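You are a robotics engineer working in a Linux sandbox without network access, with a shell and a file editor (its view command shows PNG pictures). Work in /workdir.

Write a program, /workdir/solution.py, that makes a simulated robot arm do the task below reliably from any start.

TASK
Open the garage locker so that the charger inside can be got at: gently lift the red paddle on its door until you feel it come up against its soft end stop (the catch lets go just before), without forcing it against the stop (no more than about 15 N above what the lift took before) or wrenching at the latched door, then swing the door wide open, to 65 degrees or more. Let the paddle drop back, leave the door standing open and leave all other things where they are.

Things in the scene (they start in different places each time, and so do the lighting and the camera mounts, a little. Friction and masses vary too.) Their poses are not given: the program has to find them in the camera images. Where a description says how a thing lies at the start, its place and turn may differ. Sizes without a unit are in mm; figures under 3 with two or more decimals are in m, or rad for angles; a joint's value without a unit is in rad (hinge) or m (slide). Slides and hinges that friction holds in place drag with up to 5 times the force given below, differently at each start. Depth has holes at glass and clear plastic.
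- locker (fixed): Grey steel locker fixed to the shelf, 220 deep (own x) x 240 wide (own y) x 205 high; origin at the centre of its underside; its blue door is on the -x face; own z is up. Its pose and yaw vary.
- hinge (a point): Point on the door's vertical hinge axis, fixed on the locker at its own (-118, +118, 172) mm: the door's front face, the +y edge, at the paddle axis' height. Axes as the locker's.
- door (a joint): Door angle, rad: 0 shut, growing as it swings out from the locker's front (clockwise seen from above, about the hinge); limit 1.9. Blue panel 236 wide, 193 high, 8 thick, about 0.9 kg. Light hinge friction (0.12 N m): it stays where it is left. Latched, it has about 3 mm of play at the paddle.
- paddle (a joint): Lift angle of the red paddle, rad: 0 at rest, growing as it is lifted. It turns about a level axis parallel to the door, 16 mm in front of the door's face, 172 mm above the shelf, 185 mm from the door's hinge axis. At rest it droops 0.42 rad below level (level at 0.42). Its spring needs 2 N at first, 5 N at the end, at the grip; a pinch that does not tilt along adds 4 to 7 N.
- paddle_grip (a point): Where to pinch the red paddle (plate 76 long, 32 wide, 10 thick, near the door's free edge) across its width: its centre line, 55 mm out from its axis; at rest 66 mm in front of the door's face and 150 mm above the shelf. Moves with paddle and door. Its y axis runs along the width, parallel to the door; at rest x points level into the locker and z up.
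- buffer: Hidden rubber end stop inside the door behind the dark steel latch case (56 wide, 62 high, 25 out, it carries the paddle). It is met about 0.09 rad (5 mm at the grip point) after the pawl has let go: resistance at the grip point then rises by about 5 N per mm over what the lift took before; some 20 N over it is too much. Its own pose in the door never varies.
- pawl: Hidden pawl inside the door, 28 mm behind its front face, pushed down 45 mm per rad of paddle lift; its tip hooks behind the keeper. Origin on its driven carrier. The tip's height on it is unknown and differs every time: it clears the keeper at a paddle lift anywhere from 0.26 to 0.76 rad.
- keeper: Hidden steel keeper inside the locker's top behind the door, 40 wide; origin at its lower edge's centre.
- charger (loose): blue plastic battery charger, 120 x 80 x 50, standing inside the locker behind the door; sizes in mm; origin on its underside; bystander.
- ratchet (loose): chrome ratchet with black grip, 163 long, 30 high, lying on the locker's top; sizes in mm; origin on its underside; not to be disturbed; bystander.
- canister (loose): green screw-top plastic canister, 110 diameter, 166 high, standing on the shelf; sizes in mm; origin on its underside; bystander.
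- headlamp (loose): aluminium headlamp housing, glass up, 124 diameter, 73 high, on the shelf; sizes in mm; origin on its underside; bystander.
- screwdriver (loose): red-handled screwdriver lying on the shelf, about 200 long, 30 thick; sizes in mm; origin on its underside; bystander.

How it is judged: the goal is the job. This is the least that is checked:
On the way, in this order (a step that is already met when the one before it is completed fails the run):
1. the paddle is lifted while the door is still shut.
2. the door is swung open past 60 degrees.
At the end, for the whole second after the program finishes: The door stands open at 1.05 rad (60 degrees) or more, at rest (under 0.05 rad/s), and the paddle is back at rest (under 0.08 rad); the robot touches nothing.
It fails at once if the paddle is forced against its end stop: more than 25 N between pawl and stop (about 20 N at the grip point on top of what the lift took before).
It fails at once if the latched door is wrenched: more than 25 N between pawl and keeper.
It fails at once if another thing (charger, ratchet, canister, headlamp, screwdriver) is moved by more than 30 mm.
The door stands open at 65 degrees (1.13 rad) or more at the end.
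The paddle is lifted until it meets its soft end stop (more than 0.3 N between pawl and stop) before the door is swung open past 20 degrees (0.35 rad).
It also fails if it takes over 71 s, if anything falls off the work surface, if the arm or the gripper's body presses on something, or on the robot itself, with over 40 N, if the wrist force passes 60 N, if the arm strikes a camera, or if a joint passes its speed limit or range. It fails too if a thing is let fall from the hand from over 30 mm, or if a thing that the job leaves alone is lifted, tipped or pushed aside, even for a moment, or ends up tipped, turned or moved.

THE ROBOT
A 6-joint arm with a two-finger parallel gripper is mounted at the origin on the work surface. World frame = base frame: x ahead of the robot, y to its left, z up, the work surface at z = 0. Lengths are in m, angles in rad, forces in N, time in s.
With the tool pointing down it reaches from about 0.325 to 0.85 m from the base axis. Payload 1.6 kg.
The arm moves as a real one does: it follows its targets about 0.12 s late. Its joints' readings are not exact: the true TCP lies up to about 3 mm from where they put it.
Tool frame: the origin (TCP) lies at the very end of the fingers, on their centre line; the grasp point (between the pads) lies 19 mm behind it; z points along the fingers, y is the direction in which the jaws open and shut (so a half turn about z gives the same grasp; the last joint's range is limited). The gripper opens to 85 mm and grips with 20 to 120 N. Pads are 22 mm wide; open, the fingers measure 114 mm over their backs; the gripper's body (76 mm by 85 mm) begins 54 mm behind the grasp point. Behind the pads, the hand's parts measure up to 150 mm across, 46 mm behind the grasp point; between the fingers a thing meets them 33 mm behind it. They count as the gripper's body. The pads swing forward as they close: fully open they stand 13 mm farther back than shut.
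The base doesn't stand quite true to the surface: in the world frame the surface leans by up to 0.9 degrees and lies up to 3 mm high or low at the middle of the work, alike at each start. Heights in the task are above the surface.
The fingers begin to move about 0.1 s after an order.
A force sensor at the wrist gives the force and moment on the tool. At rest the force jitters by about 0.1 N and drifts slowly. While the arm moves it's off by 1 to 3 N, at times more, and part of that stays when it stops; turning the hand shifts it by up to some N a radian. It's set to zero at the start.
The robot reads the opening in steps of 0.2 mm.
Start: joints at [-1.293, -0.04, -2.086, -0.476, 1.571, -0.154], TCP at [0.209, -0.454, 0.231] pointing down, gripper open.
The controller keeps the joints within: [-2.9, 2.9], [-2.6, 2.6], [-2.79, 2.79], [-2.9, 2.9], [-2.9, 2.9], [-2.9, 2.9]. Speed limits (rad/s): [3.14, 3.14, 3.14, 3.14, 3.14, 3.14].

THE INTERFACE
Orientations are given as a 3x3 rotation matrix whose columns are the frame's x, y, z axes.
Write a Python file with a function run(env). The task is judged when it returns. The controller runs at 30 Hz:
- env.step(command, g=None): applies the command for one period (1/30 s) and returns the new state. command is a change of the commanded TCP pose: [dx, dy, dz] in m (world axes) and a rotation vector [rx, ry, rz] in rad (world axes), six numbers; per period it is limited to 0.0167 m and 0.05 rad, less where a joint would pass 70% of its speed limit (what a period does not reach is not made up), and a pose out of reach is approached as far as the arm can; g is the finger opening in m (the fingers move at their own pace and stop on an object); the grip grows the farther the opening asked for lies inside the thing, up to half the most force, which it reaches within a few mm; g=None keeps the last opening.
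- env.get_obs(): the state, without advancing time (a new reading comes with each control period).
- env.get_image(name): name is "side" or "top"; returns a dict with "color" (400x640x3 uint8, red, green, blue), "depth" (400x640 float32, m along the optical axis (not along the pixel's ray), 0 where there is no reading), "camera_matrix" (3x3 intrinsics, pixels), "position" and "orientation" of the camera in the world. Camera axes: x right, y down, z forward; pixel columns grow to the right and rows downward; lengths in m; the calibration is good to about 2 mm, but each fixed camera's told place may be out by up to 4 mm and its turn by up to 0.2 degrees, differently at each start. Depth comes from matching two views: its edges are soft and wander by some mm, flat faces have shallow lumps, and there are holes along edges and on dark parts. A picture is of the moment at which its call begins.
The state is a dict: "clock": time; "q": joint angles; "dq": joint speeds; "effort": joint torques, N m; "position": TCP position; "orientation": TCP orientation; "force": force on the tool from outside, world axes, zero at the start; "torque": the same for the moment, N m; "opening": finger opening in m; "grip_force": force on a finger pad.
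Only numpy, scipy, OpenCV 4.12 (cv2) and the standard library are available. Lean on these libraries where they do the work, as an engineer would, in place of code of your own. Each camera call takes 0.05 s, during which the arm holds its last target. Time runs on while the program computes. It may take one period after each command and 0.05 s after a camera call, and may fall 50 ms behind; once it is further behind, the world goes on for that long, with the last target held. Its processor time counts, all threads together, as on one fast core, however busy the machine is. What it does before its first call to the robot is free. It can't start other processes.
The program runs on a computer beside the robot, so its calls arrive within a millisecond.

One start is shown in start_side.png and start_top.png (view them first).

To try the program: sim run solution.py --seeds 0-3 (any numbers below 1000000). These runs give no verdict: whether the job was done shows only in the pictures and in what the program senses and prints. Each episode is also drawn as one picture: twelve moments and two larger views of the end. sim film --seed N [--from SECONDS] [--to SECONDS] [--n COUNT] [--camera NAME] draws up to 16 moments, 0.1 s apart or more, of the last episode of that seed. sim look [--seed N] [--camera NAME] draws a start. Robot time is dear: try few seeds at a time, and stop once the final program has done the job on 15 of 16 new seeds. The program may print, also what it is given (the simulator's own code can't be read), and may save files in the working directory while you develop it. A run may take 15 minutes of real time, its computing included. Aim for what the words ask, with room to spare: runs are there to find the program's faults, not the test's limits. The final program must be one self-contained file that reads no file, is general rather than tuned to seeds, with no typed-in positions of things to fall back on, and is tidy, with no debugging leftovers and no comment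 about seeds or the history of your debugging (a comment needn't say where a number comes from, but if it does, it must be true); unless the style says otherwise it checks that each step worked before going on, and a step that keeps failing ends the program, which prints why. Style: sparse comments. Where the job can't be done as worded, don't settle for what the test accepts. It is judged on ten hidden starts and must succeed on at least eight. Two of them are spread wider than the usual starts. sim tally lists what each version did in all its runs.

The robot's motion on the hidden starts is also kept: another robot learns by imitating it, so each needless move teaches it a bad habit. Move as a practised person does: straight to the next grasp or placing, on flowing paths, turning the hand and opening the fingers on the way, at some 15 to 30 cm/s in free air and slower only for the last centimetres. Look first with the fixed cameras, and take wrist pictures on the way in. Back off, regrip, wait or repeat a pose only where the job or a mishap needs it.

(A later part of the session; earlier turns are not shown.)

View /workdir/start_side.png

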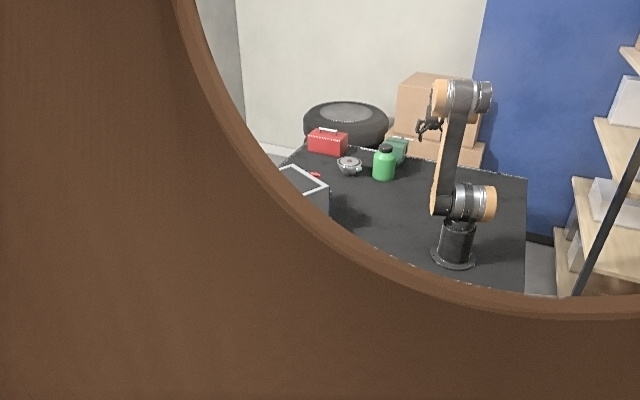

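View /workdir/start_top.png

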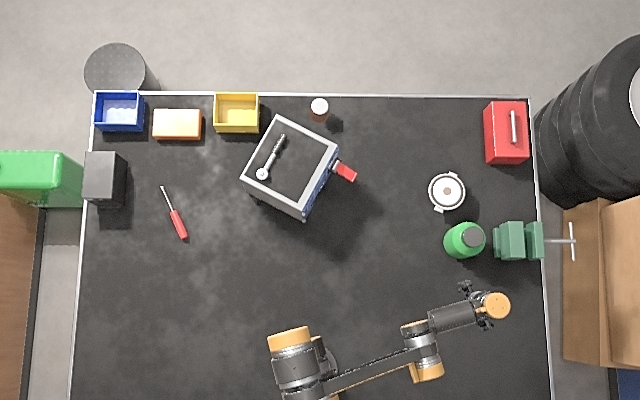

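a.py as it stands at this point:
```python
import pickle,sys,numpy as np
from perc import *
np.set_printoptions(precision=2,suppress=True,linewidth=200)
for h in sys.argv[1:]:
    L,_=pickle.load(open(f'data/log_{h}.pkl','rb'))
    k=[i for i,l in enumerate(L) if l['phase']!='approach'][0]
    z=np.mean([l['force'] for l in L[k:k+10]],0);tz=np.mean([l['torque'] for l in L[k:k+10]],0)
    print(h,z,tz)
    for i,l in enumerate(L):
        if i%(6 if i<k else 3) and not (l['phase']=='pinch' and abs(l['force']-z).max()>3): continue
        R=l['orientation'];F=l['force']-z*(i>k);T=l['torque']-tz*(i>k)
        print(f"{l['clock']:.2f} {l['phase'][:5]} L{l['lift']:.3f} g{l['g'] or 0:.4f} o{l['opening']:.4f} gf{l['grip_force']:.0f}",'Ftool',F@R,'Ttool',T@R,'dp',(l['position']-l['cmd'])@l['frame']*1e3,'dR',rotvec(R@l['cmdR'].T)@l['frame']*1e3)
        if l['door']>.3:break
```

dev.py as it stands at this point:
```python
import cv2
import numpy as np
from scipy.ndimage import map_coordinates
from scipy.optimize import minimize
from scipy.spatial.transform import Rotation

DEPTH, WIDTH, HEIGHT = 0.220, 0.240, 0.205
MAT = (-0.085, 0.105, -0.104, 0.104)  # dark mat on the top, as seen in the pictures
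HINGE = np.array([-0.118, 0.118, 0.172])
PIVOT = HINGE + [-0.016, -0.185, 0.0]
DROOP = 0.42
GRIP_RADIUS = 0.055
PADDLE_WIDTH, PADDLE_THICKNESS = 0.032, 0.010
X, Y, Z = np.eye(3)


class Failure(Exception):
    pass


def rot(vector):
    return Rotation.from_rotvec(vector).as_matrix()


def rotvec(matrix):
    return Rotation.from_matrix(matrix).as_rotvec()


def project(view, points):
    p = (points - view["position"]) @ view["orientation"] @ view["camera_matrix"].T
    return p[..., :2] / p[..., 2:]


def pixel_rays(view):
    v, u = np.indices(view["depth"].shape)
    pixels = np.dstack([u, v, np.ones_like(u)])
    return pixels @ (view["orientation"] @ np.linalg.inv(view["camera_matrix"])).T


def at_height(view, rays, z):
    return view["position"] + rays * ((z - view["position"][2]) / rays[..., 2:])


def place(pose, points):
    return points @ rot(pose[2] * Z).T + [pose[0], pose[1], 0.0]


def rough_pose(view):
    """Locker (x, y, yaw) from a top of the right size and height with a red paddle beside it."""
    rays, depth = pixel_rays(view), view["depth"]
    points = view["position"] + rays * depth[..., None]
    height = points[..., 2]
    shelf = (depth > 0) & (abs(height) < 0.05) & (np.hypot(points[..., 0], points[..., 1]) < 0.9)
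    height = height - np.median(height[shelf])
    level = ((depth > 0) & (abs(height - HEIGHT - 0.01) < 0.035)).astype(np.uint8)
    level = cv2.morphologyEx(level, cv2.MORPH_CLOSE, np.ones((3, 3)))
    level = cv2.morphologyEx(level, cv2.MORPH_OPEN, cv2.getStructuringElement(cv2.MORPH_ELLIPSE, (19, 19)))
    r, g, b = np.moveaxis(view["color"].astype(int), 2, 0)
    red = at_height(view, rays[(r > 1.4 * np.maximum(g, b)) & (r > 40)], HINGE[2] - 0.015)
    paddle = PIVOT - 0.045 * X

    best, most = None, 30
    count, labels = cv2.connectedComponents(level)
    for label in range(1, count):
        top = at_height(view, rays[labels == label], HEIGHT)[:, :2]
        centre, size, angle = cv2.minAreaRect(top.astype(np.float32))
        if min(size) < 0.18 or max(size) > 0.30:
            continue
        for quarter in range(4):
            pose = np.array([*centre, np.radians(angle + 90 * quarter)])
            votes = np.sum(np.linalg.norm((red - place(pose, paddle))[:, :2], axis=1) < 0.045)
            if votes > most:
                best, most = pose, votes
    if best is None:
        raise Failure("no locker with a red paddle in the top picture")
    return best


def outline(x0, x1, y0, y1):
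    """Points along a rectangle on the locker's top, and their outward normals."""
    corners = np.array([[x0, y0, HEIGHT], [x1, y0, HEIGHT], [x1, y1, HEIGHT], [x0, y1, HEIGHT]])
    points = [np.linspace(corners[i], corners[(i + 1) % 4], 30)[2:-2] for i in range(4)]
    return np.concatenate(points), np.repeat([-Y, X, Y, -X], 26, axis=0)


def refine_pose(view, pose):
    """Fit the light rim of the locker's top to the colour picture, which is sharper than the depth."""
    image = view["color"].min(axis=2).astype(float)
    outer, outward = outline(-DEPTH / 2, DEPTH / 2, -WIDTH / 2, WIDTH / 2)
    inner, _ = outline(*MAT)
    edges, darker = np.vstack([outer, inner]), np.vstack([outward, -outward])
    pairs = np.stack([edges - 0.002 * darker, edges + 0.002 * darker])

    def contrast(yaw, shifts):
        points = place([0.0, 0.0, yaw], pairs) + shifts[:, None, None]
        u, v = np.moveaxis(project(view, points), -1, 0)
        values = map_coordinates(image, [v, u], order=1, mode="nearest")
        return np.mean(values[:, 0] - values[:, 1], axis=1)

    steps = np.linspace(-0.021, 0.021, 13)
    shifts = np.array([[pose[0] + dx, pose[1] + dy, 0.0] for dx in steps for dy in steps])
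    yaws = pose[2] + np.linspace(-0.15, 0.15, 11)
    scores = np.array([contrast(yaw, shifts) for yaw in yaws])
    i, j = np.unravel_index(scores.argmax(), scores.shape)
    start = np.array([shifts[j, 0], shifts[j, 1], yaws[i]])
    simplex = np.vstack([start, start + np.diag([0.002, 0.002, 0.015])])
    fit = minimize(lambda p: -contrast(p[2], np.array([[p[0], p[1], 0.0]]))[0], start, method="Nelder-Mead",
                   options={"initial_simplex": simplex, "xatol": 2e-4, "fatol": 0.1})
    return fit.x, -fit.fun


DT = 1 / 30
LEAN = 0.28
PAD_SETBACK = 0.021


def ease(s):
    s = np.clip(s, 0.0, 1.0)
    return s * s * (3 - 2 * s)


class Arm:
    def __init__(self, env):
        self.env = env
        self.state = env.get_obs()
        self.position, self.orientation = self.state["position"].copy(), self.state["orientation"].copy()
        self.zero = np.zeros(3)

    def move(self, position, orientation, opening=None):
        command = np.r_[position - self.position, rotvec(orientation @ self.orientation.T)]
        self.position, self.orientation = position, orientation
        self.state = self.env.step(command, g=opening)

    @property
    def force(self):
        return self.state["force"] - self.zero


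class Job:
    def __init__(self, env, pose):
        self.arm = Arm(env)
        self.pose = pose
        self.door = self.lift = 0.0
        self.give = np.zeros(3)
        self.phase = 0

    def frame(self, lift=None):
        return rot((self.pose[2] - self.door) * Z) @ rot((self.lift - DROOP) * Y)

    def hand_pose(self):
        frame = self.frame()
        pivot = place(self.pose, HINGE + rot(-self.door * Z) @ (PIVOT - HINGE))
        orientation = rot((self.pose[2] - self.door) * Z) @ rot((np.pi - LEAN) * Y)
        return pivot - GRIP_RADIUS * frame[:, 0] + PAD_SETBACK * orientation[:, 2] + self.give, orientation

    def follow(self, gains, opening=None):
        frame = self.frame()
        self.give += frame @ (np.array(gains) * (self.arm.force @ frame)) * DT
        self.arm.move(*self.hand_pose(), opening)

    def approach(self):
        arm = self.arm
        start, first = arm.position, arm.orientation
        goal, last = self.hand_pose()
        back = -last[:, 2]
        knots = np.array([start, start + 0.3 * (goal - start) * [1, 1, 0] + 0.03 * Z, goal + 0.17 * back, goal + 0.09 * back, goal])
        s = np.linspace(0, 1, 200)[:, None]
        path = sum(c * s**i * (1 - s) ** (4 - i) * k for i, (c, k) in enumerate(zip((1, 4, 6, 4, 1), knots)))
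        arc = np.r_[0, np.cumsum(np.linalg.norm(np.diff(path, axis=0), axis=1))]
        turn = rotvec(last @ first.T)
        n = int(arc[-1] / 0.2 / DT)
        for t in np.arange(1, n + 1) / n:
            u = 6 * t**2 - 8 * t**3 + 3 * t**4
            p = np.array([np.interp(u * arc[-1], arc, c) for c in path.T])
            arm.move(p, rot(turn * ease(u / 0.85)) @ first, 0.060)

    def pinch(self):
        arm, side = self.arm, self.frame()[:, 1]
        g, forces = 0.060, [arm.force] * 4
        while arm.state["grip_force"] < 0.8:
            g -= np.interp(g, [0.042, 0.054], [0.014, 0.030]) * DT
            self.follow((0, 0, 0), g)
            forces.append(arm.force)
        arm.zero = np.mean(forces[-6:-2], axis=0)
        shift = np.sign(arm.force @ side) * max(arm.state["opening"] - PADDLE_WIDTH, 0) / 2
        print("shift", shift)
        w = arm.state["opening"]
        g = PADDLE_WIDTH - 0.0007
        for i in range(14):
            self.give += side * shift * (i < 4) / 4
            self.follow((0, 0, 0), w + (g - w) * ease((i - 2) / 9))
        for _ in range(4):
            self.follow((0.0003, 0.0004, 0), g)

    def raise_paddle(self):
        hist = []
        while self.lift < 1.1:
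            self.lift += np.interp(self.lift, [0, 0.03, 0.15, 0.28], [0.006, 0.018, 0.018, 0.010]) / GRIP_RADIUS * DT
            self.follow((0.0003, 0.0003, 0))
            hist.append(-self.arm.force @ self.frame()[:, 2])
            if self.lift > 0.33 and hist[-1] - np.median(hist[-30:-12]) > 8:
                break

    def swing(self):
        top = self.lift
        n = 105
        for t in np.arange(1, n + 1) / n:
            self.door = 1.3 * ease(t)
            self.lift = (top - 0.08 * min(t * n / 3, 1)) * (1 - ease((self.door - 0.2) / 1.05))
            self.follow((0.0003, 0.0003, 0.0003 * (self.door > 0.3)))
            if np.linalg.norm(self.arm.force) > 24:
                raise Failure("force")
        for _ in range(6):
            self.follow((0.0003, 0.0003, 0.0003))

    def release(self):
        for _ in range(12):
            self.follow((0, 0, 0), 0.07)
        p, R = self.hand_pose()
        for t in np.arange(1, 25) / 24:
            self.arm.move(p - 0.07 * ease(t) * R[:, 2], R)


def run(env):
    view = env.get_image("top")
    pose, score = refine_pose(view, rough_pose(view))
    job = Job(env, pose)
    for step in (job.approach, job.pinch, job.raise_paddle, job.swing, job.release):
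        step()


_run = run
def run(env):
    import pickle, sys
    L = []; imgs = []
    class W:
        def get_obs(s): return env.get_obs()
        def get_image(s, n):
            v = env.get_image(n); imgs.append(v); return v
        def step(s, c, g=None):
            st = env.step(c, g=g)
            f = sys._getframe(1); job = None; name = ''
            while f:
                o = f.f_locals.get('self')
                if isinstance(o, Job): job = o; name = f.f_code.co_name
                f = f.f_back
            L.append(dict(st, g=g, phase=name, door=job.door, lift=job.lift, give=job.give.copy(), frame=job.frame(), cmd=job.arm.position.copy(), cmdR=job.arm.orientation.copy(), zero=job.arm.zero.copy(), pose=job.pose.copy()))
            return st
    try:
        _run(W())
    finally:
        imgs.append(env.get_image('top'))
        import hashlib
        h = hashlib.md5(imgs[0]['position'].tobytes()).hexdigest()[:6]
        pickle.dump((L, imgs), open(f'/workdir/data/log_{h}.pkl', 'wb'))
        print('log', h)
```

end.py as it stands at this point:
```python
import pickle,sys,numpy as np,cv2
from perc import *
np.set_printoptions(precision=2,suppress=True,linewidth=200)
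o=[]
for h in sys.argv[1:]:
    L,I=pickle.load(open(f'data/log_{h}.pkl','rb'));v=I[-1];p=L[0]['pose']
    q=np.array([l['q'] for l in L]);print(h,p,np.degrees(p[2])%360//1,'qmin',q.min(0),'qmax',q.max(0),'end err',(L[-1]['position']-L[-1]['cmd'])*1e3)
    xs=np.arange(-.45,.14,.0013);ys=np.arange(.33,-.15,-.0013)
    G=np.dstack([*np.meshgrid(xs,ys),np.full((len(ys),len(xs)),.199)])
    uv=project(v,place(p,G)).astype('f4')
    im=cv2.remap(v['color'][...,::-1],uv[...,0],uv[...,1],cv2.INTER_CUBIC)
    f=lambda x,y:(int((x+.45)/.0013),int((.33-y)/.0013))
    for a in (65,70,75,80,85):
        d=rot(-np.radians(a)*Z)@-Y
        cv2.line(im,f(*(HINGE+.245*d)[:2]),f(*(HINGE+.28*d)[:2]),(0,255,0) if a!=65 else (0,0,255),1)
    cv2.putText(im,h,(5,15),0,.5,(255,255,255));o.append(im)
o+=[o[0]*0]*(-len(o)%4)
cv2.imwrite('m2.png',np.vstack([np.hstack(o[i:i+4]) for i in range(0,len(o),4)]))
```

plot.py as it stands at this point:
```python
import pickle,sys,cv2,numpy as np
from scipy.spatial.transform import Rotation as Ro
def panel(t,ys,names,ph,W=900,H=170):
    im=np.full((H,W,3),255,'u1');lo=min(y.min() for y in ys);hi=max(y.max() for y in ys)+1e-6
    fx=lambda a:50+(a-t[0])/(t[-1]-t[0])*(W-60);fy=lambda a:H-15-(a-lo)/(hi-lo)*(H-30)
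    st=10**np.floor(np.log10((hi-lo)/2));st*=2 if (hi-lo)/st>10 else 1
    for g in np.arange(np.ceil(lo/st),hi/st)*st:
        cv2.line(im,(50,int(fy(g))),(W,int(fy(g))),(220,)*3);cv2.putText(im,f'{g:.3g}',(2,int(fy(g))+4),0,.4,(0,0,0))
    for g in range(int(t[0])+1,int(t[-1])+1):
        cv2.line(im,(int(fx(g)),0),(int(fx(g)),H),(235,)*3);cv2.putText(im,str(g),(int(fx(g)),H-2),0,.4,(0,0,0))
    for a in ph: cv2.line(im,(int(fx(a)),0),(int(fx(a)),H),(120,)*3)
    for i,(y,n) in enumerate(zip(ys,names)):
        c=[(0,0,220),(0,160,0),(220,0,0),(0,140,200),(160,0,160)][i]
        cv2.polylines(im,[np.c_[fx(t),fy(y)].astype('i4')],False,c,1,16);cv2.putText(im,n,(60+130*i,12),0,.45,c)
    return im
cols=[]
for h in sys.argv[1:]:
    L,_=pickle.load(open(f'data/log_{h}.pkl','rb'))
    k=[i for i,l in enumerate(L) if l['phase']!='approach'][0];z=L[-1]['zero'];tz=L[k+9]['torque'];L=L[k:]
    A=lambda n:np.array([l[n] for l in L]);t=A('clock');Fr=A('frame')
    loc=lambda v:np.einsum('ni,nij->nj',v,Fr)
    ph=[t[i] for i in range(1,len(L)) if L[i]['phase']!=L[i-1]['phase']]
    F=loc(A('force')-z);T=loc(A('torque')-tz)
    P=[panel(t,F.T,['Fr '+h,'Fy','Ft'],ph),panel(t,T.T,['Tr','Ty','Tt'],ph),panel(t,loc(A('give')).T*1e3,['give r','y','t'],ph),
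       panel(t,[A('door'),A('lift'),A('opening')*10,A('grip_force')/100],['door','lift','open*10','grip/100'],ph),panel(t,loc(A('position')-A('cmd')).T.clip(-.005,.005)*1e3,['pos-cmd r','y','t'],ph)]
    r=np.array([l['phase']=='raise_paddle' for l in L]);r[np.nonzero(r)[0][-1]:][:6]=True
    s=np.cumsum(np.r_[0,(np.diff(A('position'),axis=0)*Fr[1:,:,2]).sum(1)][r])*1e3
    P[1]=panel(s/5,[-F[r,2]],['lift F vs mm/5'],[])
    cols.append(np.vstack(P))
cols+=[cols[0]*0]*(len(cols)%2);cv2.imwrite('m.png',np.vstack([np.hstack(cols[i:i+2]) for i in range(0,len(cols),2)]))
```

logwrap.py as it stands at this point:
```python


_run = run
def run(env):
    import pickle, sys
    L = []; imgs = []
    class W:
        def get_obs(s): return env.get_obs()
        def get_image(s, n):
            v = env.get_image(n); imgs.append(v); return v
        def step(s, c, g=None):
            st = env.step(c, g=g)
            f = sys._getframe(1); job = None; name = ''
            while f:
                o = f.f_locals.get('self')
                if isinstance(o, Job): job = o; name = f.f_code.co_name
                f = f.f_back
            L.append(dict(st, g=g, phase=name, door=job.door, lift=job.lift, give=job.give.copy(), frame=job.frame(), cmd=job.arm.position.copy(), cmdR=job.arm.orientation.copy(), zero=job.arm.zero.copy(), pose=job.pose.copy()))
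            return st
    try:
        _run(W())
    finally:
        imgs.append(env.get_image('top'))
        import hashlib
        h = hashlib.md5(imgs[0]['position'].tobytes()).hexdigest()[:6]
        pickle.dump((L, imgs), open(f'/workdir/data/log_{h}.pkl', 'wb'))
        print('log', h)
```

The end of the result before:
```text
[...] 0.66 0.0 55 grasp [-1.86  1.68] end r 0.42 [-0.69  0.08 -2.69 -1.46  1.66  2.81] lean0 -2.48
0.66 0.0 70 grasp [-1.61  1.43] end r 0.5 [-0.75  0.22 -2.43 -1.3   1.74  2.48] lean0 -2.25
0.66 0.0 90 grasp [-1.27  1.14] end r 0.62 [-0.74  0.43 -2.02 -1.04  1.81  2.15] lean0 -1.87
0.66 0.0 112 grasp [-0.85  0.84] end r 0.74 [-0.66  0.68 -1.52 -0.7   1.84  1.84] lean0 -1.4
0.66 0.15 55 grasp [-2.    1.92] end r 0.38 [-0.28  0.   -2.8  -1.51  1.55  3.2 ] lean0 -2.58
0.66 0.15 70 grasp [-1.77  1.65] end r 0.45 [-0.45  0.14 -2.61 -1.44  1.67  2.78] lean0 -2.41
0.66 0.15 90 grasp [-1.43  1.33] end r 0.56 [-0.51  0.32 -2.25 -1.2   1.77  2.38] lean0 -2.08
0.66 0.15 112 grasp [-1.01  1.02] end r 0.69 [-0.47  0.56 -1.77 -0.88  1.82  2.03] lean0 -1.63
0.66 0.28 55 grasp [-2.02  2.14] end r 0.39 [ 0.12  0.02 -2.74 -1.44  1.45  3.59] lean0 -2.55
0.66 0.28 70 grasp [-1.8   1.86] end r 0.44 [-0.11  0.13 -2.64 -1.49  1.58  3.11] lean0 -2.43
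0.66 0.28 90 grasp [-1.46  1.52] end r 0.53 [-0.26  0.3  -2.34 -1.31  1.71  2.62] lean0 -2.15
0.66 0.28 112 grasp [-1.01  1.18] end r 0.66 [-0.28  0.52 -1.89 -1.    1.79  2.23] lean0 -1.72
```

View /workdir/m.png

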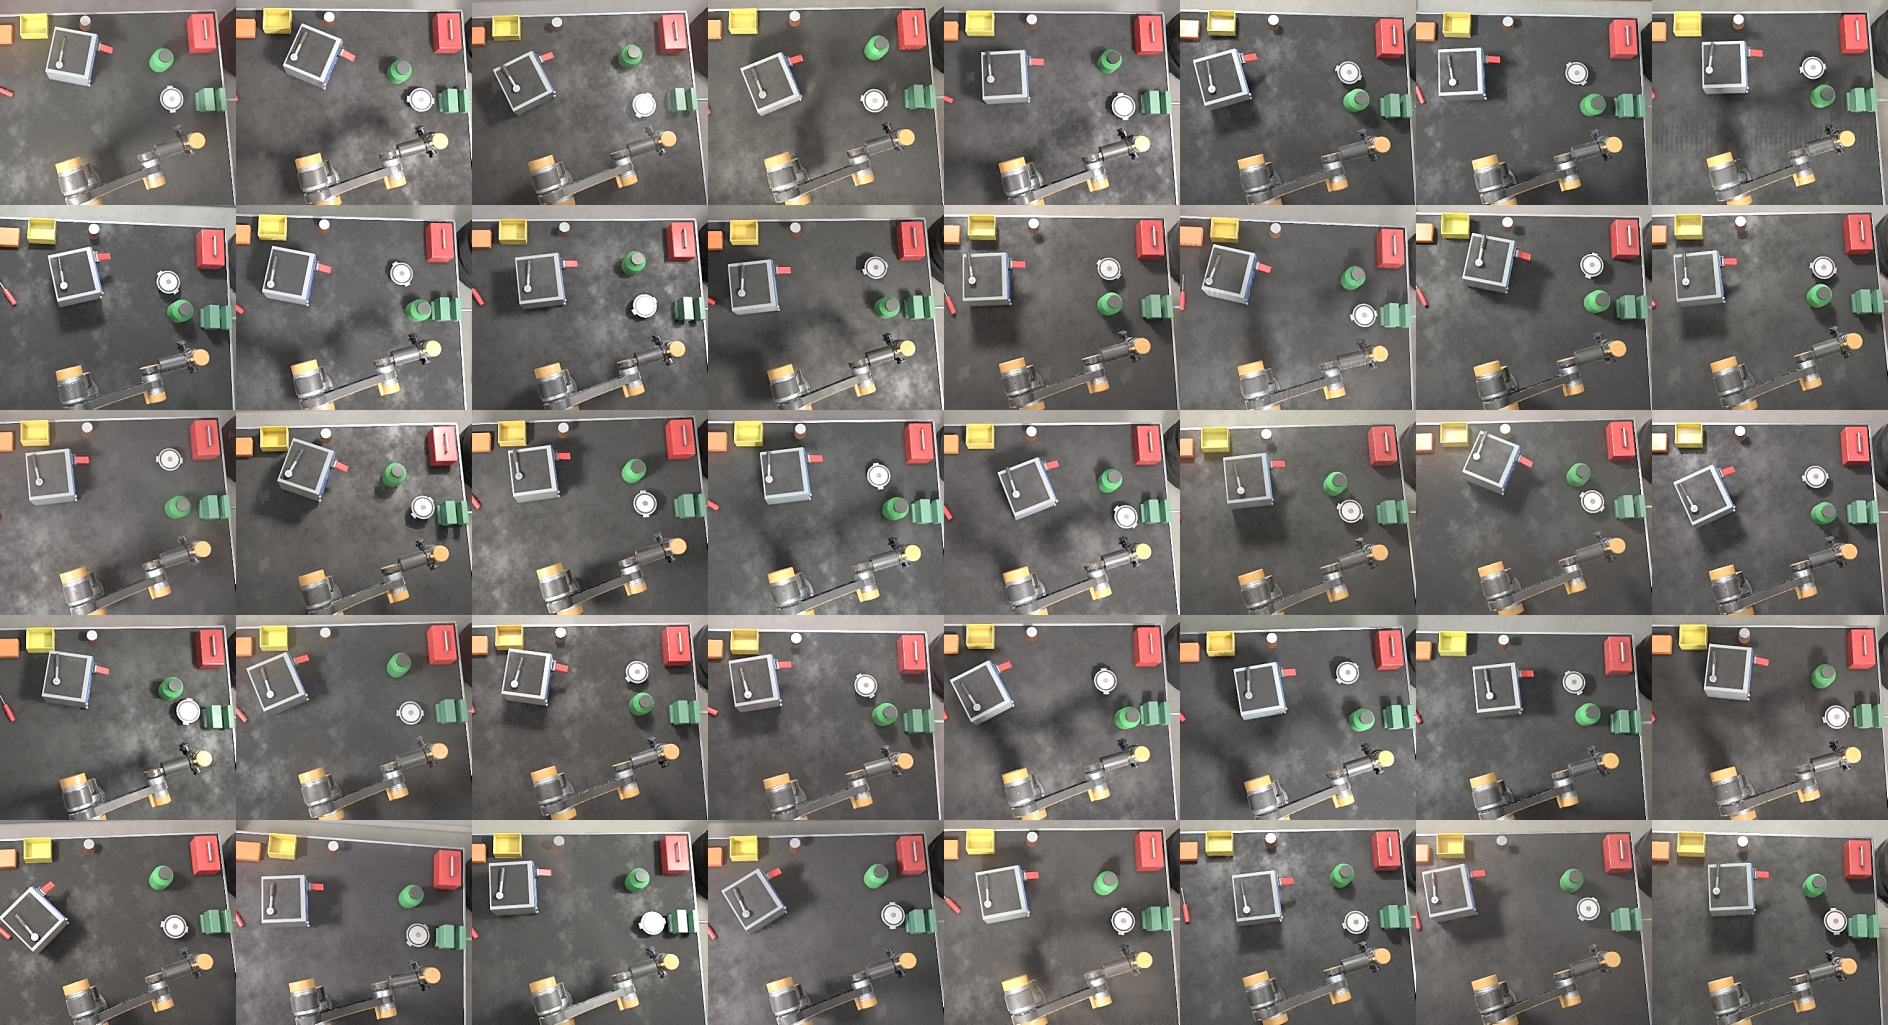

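```bash
cd /workdir; cat > solution.py <<'E'
"""Open the locker: pinch the red paddle, lift it to its soft stop, swing the door wide and let go."""
import cv2
import numpy as np
from scipy.ndimage import map_coordinates
from scipy.optimize import minimize
from scipy.spatial.transform import Rotation

X, Y, Z = np.eye(3)
DT = 1 / 30

# The locker, in its own frame.
DEPTH, WIDTH, HEIGHT = 0.220, 0.240, 0.205
MAT = (-0.085, 0.105, -0.104, 0.104)  # outline of the dark mat on its top, measured in pictures
HINGE = np.array([-0.118, 0.118, 0.172])
PIVOT = HINGE + [-0.016, -0.185, 0.0]
DROOP = 0.42
GRIP_RADIUS = 0.055
PADDLE_WIDTH = 0.032

# The hand.
PAD_SETBACK = 0.021
WRIST_SETBACK = 0.222
MIN_WRIST_RADIUS = 0.36
MAX_LAST_JOINT = 2.7
CLEAR_OPENING, FULL_OPENING = 0.066, 0.085
LIGHT_PINCH = PADDLE_WIDTH - 0.0008  # about 20 N, so that the paddle can turn between the pads
LEAN = 0.28  # away from the door, to keep the gripper's body clear of the latch case
COMPLIANCE = 0.0003  # m/s per N

# The job.
DOOR_GOAL, DOOR_ENOUGH = 1.35, 1.22
RELEASE_LIFT = 0.2
STOP_RISES = (5.5, 8.5)  # N over the lifting force, for the first and second try
LATCHED_PULL = 12.0
MAX_FORCE = 26.0


class Failure(Exception):
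    pass


def rot(vector):
    return Rotation.from_rotvec(vector).as_matrix()


def rotvec(matrix):
    return Rotation.from_matrix(matrix).as_rotvec()


def turn_between(a, b):
    """Angle from a to b, seen from above."""
    return np.arctan2(a[0] * b[1] - a[1] * b[0], a[0] * b[0] + a[1] * b[1])


def ease(s):
    s = np.clip(s, 0.0, 1.0)
    return s * s * (3 - 2 * s)


def ticks(seconds):
    """Fraction of the time gone at each control period."""
    count = round(seconds / DT)
    return np.arange(1, count + 1) / count


def place(pose, points):
    """Locker frame to world, for a pose (x, y, yaw)."""
    return points @ rot(pose[2] * Z).T + [pose[0], pose[1], 0.0]


def project(view, points):
    p = (points - view["position"]) @ view["orientation"] @ view["camera_matrix"].T
    return p[..., :2] / p[..., 2:]


def pixel_rays(view):
    v, u = np.indices(view["depth"].shape)
    return np.dstack([u, v, np.ones_like(u)]) @ (view["orientation"] @ np.linalg.inv(view["camera_matrix"])).T


def at_height(view, rays, z):
    return view["position"] + rays * ((z - view["position"][2]) / rays[..., 2:])


def rough_pose(view):
    """Pose of a top of the locker's size and height with a red paddle beside it, or None."""
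    rays, depth = pixel_rays(view), view["depth"]
    x, y, z = np.moveaxis(view["position"] + rays * depth[..., None], 2, 0)
    height = z - np.median(z[(depth > 0) & (abs(z) < 0.05) & (np.hypot(x, y) < 0.9)])
    level = ((depth > 0) & (abs(height - HEIGHT - 0.01) < 0.035)).astype(np.uint8)
    level = cv2.morphologyEx(level, cv2.MORPH_CLOSE, np.ones((3, 3)))
    cv2.drawContours(level, cv2.findContours(level, cv2.RETR_EXTERNAL, cv2.CHAIN_APPROX_SIMPLE)[0], -1, 1, cv2.FILLED)
    level = cv2.morphologyEx(level, cv2.MORPH_OPEN, cv2.getStructuringElement(cv2.MORPH_ELLIPSE, (19, 19)))
    r, g, b = np.moveaxis(view["color"].astype(int), 2, 0)
    paddle = PIVOT - 0.045 * rot(-DROOP * Y) @ X
    red = at_height(view, rays[(r > 1.3 * np.maximum(g, b)) & (r > 40)], paddle[2])

    best, most = None, 30
    count, labels = cv2.connectedComponents(level)
    for label in range(1, count):
        top = at_height(view, rays[labels == label], HEIGHT)[:, :2]
        centre, size, angle = cv2.minAreaRect(top.astype(np.float32))
        if min(size) < 0.18 or max(size) > 0.30:
            continue
        for quarter in range(4):
            pose = np.array([*centre, np.radians(angle + 90 * quarter)])
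            votes = np.sum(np.linalg.norm(red - place(pose, paddle), axis=1) < 0.045)
            if votes > most:
                best, most = pose, votes
    return best


def outline(x0, x1, y0, y1):
    """Points along a rectangle on the locker's top, and their outward normals."""
    corners = np.array([[x0, y0, HEIGHT], [x1, y0, HEIGHT], [x1, y1, HEIGHT], [x0, y1, HEIGHT]])
    sides = [np.linspace(corners[i], corners[(i + 1) % 4], 30)[2:-2] for i in range(4)]
    return np.concatenate(sides), np.repeat([-Y, X, Y, -X], len(sides[0]), axis=0)


def refine_pose(view, pose):
    """Fit the light rim of the top to the colour picture; returns the pose and the rim's contrast."""
    image = view["color"].min(axis=2).astype(float)
    outer, outward = outline(-DEPTH / 2, DEPTH / 2, -WIDTH / 2, WIDTH / 2)
    inner, _ = outline(*MAT)
    edges, darker = np.vstack([outer, inner]), np.vstack([outward, -outward])
    pairs = np.stack([edges - 0.002 * darker, edges + 0.002 * darker])

    def contrast(yaw, centres):
        points = pairs @ rot(yaw * Z).T + centres[:, None, None]
        u, v = np.moveaxis(project(view, points), -1, 0)
        values = map_coordinates(image, [v, u], order=1, mode="nearest")
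        return np.mean(values[:, 0] - values[:, 1], axis=1)

    steps = np.linspace(-0.021, 0.021, 13)
    centres = np.array([[pose[0] + dx, pose[1] + dy, 0.0] for dx in steps for dy in steps])
    yaws = pose[2] + np.linspace(-0.15, 0.15, 11)
    scores = np.array([contrast(yaw, centres) for yaw in yaws])
    i, j = np.unravel_index(scores.argmax(), scores.shape)
    start = np.array([*centres[j, :2], yaws[i]])
    simplex = np.vstack([start, start + np.diag([0.002, 0.002, 0.015])])
    fit = minimize(lambda p: -contrast(p[2], np.array([[p[0], p[1], 0.0]]))[0], start, method="Nelder-Mead",
                   options={"initial_simplex": simplex, "xatol": 2e-4, "fatol": 0.1})
    return fit.x, -fit.fun


def find_locker(env):
    for _ in range(4):
        view = env.get_image("top")
        pose = rough_pose(view)
        if pose is not None:
            pose, contrast = refine_pose(view, pose)
            if contrast > 35:
                return pose
    raise Failure("the locker and its paddle were not found in the top picture")


class Arm:
    """Sends absolute TCP targets as the controller's increments."""

    def __init__(self, env):
        self.env = env
        self.state = env.get_obs()
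        self.position, self.orientation = self.state["position"].copy(), self.state["orientation"].copy()
        self.zero = np.zeros(3)

    @property
    def force(self):
        return self.state["force"] - self.zero

    def move(self, position, orientation, opening=None):
        command = np.r_[position - self.position, rotvec(orientation @ self.orientation.T)]
        self.position, self.orientation = position, orientation
        self.state = self.env.step(command, g=opening)

    def withdraw(self, opening=None):
        start = self.position
        for t in ticks(0.7):
            self.move(start - 0.07 * ease(t) * self.orientation[:, 2], self.orientation, opening)


class Job:
    """Moves the hand by way of the door and paddle angles; `give` is the correction found by feel."""

    def __init__(self, env, pose):
        self.arm = Arm(env)
        self.pose = pose
        self.door, self.lift, self.lean, self.roll = 0.0, 0.0, LEAN, 0.0
        self.give = np.zeros(3)
        self.end_lean = self.choose_end_lean()
        self.roll = self.choose_roll()

    def frame(self):
        """The paddle's axes: x towards its pivot, y across its width, z the way it lifts."""
        return rot((self.pose[2] - self.door) * Z) @ rot((self.lift - DROOP) * Y)

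    def grip_point(self, door, lift):
        shut = PIVOT - GRIP_RADIUS * rot((lift - DROOP) * Y) @ X
        return place(self.pose, HINGE + rot(-door * Z) @ (shut - HINGE))

    def hand_pose(self, door, lift, lean):
        orientation = rot((self.pose[2] - door) * Z) @ rot((np.pi - lean) * Y) @ rot(self.roll * Z)
        return self.grip_point(door, lift) + PAD_SETBACK * orientation[:, 2] + self.give, orientation

    def choose_end_lean(self):
        """Straighten the hand as far as is needed to keep the wrist away from the base at the swing's end."""
        for lean in np.linspace(LEAN, -0.08, 10):
            position, orientation = self.hand_pose(DOOR_GOAL, RELEASE_LIFT, lean)
            if np.linalg.norm((position - WRIST_SETBACK * orientation[:, 2])[:2]) > MIN_WRIST_RADIUS:
                break
        return lean

    def choose_roll(self):
        """Take the grasp half a turn round if the last joint would run out of range during the swing."""
        arm = self.arm
        grasp = self.hand_pose(0.0, 0.0, LEAN)[1]
        base_turn = turn_between(arm.position, self.grip_point(DOOR_GOAL, RELEASE_LIFT))
        hand_turn = turn_between(arm.orientation[:, 1], grasp[:, 1]) - DOOR_GOAL
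        return np.pi if arm.state["q"][5] + base_turn - hand_turn > MAX_LAST_JOINT else 0.0

    def follow(self, opening=None):
        self.arm.move(*self.hand_pose(self.door, self.lift, self.lean), opening)

    def guide(self, *axes):
        """Follow with the paddle in hand, yielding to the force along the given axes."""
        for axis in axes:
            self.give += COMPLIANCE * (self.arm.force @ axis) * axis * DT
        self.follow()
        if self.arm.state["grip_force"] < 3:
            raise Failure("the paddle slipped out of the fingers")
        if np.linalg.norm(self.arm.force) > MAX_FORCE:
            raise Failure(f"too much resistance at door angle {self.door:.2f} and paddle lift {self.lift:.2f}")

    def travel(self, opening):
        """One curve to the paddle, ending along the fingers; False if the hand meets something."""
        arm = self.arm
        start, first = arm.position, arm.orientation
        goal, last = self.hand_pose(0.0, 0.0, LEAN)
        back = -last[:, 2] * min(np.linalg.norm(goal - start), 0.17)
        knots = [start, start + (goal - start) * [0.3, 0.3, 0.0] + 0.03 * Z, goal + back, goal + 0.55 * back, goal]
        s = np.linspace(0, 1, 200)[:, None]
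        path = sum(c * s**i * (1 - s) ** (4 - i) * knots[i] for i, c in enumerate((1, 4, 6, 4, 1)))
        arc = np.r_[0, np.cumsum(np.linalg.norm(np.diff(path, axis=0), axis=1))]
        turn = rotvec(last @ first.T)
        for t in ticks(max(arc[-1] / 0.18, 1.6 * np.linalg.norm(turn), 1.5)):
            covered = arc[-1] * (6 * t**2 - 8 * t**3 + 3 * t**4)
            position = np.array([np.interp(covered, arc, column) for column in path.T])
            arm.move(position, rot(turn * ease(t / 0.72)) @ first, opening)
            if np.linalg.norm(arm.force) > 14:
                return False
        return True

    def approach(self):
        for opening in (CLEAR_OPENING, FULL_OPENING):
            if self.travel(opening):
                return
            self.arm.withdraw()
        raise Failure("the hand keeps meeting something on its way to the paddle")

    def pinch(self):
        """Close until one pad touches, then centre the hand on the paddle while closing the rest."""
        arm, across = self.arm, self.frame()[:, 1]
        opening, forces = arm.state["opening"], [arm.state["force"]] * 4
        while arm.state["grip_force"] < 0.8:
            if opening < PADDLE_WIDTH - 0.008:
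                raise Failure("the fingers closed without meeting the paddle")
            opening -= np.interp(opening, [0.044, 0.060], [0.014, 0.040]) * DT
            self.follow(opening)
            forces.append(arm.state["force"])
        arm.zero = np.mean(forces[-6:-2], axis=0)
        touch = arm.state["opening"]
        shift = np.sign(arm.force @ across) * max(touch - PADDLE_WIDTH, 0.0) / 2
        for t in ticks(0.55):
            self.give = across * shift * min(4 * t, 1.0)
            self.follow(touch + (LIGHT_PINCH - touch) * ease((t - 0.12) / 0.6))
        if arm.state["grip_force"] < 8 or abs(arm.state["opening"] - PADDLE_WIDTH) > 0.003:
            raise Failure("the paddle is not held across its width")

    def raise_paddle(self, stop_rise):
        """Lift until the force climbs sharply. The hand keeps its tilt, so the pinch's drag stays even."""
        efforts = []
        while self.lift < 1.15:
            speed = np.interp(self.lift, [0.0, 0.03, 0.15, 0.28], [0.006, 0.018, 0.018, 0.010])
            self.lift += speed / GRIP_RADIUS * DT
            along, across, up = self.frame().T
            self.guide(along, across)
            efforts.append(-self.arm.force @ up)
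            if self.lift > 0.3 and np.mean(efforts[-2:]) - np.median(efforts[-26:-10]) > stop_rise:
                return
        raise Failure("the paddle's end stop was not felt")

    def swing(self):
        """Ease off the stop and swing, lowering the paddle once the pawl is out; False if still latched."""
        top, duration = self.lift, 3.0
        for t in ticks(duration):
            self.door = DOOR_GOAL * ease(t)
            held = top - 0.05 * min(t * duration / 0.1, 1.0)
            blend = ease((self.door - 0.25) / (DOOR_GOAL - 0.25))
            self.lift = held + (RELEASE_LIFT - held) * blend
            self.lean = LEAN + (self.end_lean - LEAN) * ease((self.door - 0.25) / 0.9)
            spoke = (self.grip_point(self.door, self.lift) - place(self.pose, HINGE)) * [1, 1, 0]
            self.guide(spoke / np.linalg.norm(spoke))
            if self.door < 0.15 and self.arm.force @ self.frame()[:, 0] > LATCHED_PULL:
                return False
        return True

    def start_over(self):
        self.door, top = 0.0, self.lift
        for t in ticks(1.5):
            self.lift = top * (1 - ease(t))
            self.follow()

    def open_door(self):
        for stop_rise in STOP_RISES:
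            self.raise_paddle(stop_rise)
            if self.swing():
                break
            self.start_over()
        else:
            raise Failure("the door stays latched with the paddle lifted")
        hinge, state = place(self.pose, HINGE), self.arm.state
        grip = state["position"] - PAD_SETBACK * state["orientation"][:, 2]
        angle = turn_between(grip - hinge, self.grip_point(0.0, self.lift) - hinge)
        if angle < DOOR_ENOUGH:
            raise Failure(f"the door opened to only {np.degrees(angle):.0f} degrees")

    def release(self):
        for t in ticks(0.4):
            self.follow(CLEAR_OPENING if t > 0.25 else None)
        if self.arm.state["opening"] < PADDLE_WIDTH + 0.006:
            raise Failure("the fingers did not open")
        self.arm.withdraw()


def run(env):
    try:
        job = Job(env, find_locker(env))
        job.approach()
        job.pinch()
        job.open_door()
        job.release()
    except Failure as failure:
        print(f"Stopped: {failure}.")
E
sed -i 's/if isinstance(o, Job): job = o; name = f.f_code.co_name/if isinstance(o, Job) and f.f_code.co_name != "open_door": job = o; name = f.f_code.co_name/' logwrap.py
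cat > summ.py <<'E'
import pickle,sys,numpy as np
for h in sys.argv[1:]:
    L,_=pickle.load(open(f'data/log_{h}.pkl','rb'));z=L[-1]['zero'];p=L[0]['pose']
    A=lambda n:np.array([l[n] for l in L]);ph=A('phase');F=np.einsum('ni,nij->nj',A('force')-z,A('frame'));q=A('q')
    r=np.nonzero(ph=='raise_paddle')[0];s=np.nonzero(ph=='swing')[0]
    if not len(s): print(h,'no swing');continue
    e=-F[:,2];base=np.median(e[r[-26:-10]]);early=s[A('door')[s]<.15]
    false=max([e[i-1:i+1].mean()-np.median(e[max(i-25,r[0]):i-9]) for i in r[:-14] if L[i]['lift']>.3] or [0])
    print(f"{h} r{np.hypot(*p[:2]):.2f} rel{np.degrees(p[2]-np.arctan2(p[1],p[0]))%360:4.0f} shift{L[r[0]]['give']@L[r[0]]['frame'][:,1]*1e3:5.1f} grip{L[r[5]]['grip_force']:3.0f} top{L[r[-1]]['lift']:.2f} base{base:4.1f} over{e[r[-1]:].max()-base:5.1f} noise{false:4.1f} pull{F[early,0].max():5.1f} swingF{np.linalg.norm(F[s[15:]],axis=1).max():5.1f} apprF{np.linalg.norm(A('force')[ph=='approach'],axis=1).max():4.1f} q3{q[:,2].min():.2f} q6 {q[:,5].min():.2f} {q[:,5].max():.2f} endF{np.linalg.norm(F[-1]):4.1f}")
E
cat > go.sh <<'E'
cat solution.py logwrap.py > dev.py; sim run dev.py --seeds $1 > out.txt; grep -v "drawn\|printed" out.txt
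H=$(grep -o 'log [0-9a-f]\{6\}' out.txt | cut -c5-); echo $H > H; python3 summ.py $H; python3 end.py $H >/dev/null; python3 plot.py $(echo $H | cut -d' ' -f1-4)
E
bash go.sh 7,117,122,132
```

View /workdir/m.png

View /workdir/m2.png

```text
seed 7: ran (14.62 s, 0.05 s of it while the program computed)
  peaks (forces smoothed over 0.04 s; joint_speed as a share of its limit): {'wrist_N': 18.75, 'joint_speed': 0.26}
    log c80b9b
seed 117: ran (14.59 s, 0.06 s of it while the program computed)
  peaks (forces smoothed over 0.04 s; joint_speed as a share of its limit): {'wrist_N': 16.32, 'joint_speed': 0.26}
    log 6c4f0a
seed 122: ran (15.77 s, 0.07 s of it while the program computed)
  peaks (forces smoothed over 0.04 s; joint_speed as a share of its limit): {'wrist_N': 15.43, 'joint_speed': 0.26}
    log 7139c7
seed 132: ran (16.99 s, 0.06 s of it while the program computed)
  peaks (forces smoothed over 0.04 s; joint_speed as a share of its limit): {'wrist_N': 15.74, 'joint_speed': 0.23}
    log e948c8
4 run
c80b9b r0.61 rel  62 shift  1.3 grip 21 top0.62 base 7.9 over  6.7 noise 0.7 pull  3.0 swingF 11.4 apprF 4.3 q3-2.66 q6 -1.65 -0.15 endF 1.6
6c4f0a r0.67 rel  62 shift -2.1 grip 21 top0.69 base 8.3 over  7.3 noise 0.7 pull  2.3 swingF 11.2 apprF 5.8 q3-2.59 q6 -1.59 -0.15 endF 3.5
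7139c7 r0.67 rel  61 shift -3.6 grip 20 top0.96 base 8.4 over  6.5 noise 0.8 pull  4.5 swingF 14.6 apprF 3.3 q3-2.59 q6 -1.58 -0.15 endF 2.0
e948c8 r0.54 rel 103 shift  1.3 grip 21 top0.94 base 8.6 over  6.9 noise 1.2 pull  5.7 swingF 15.7 apprF 2.9 q3-2.15 q6 -0.15 1.84 endF 2.3
```

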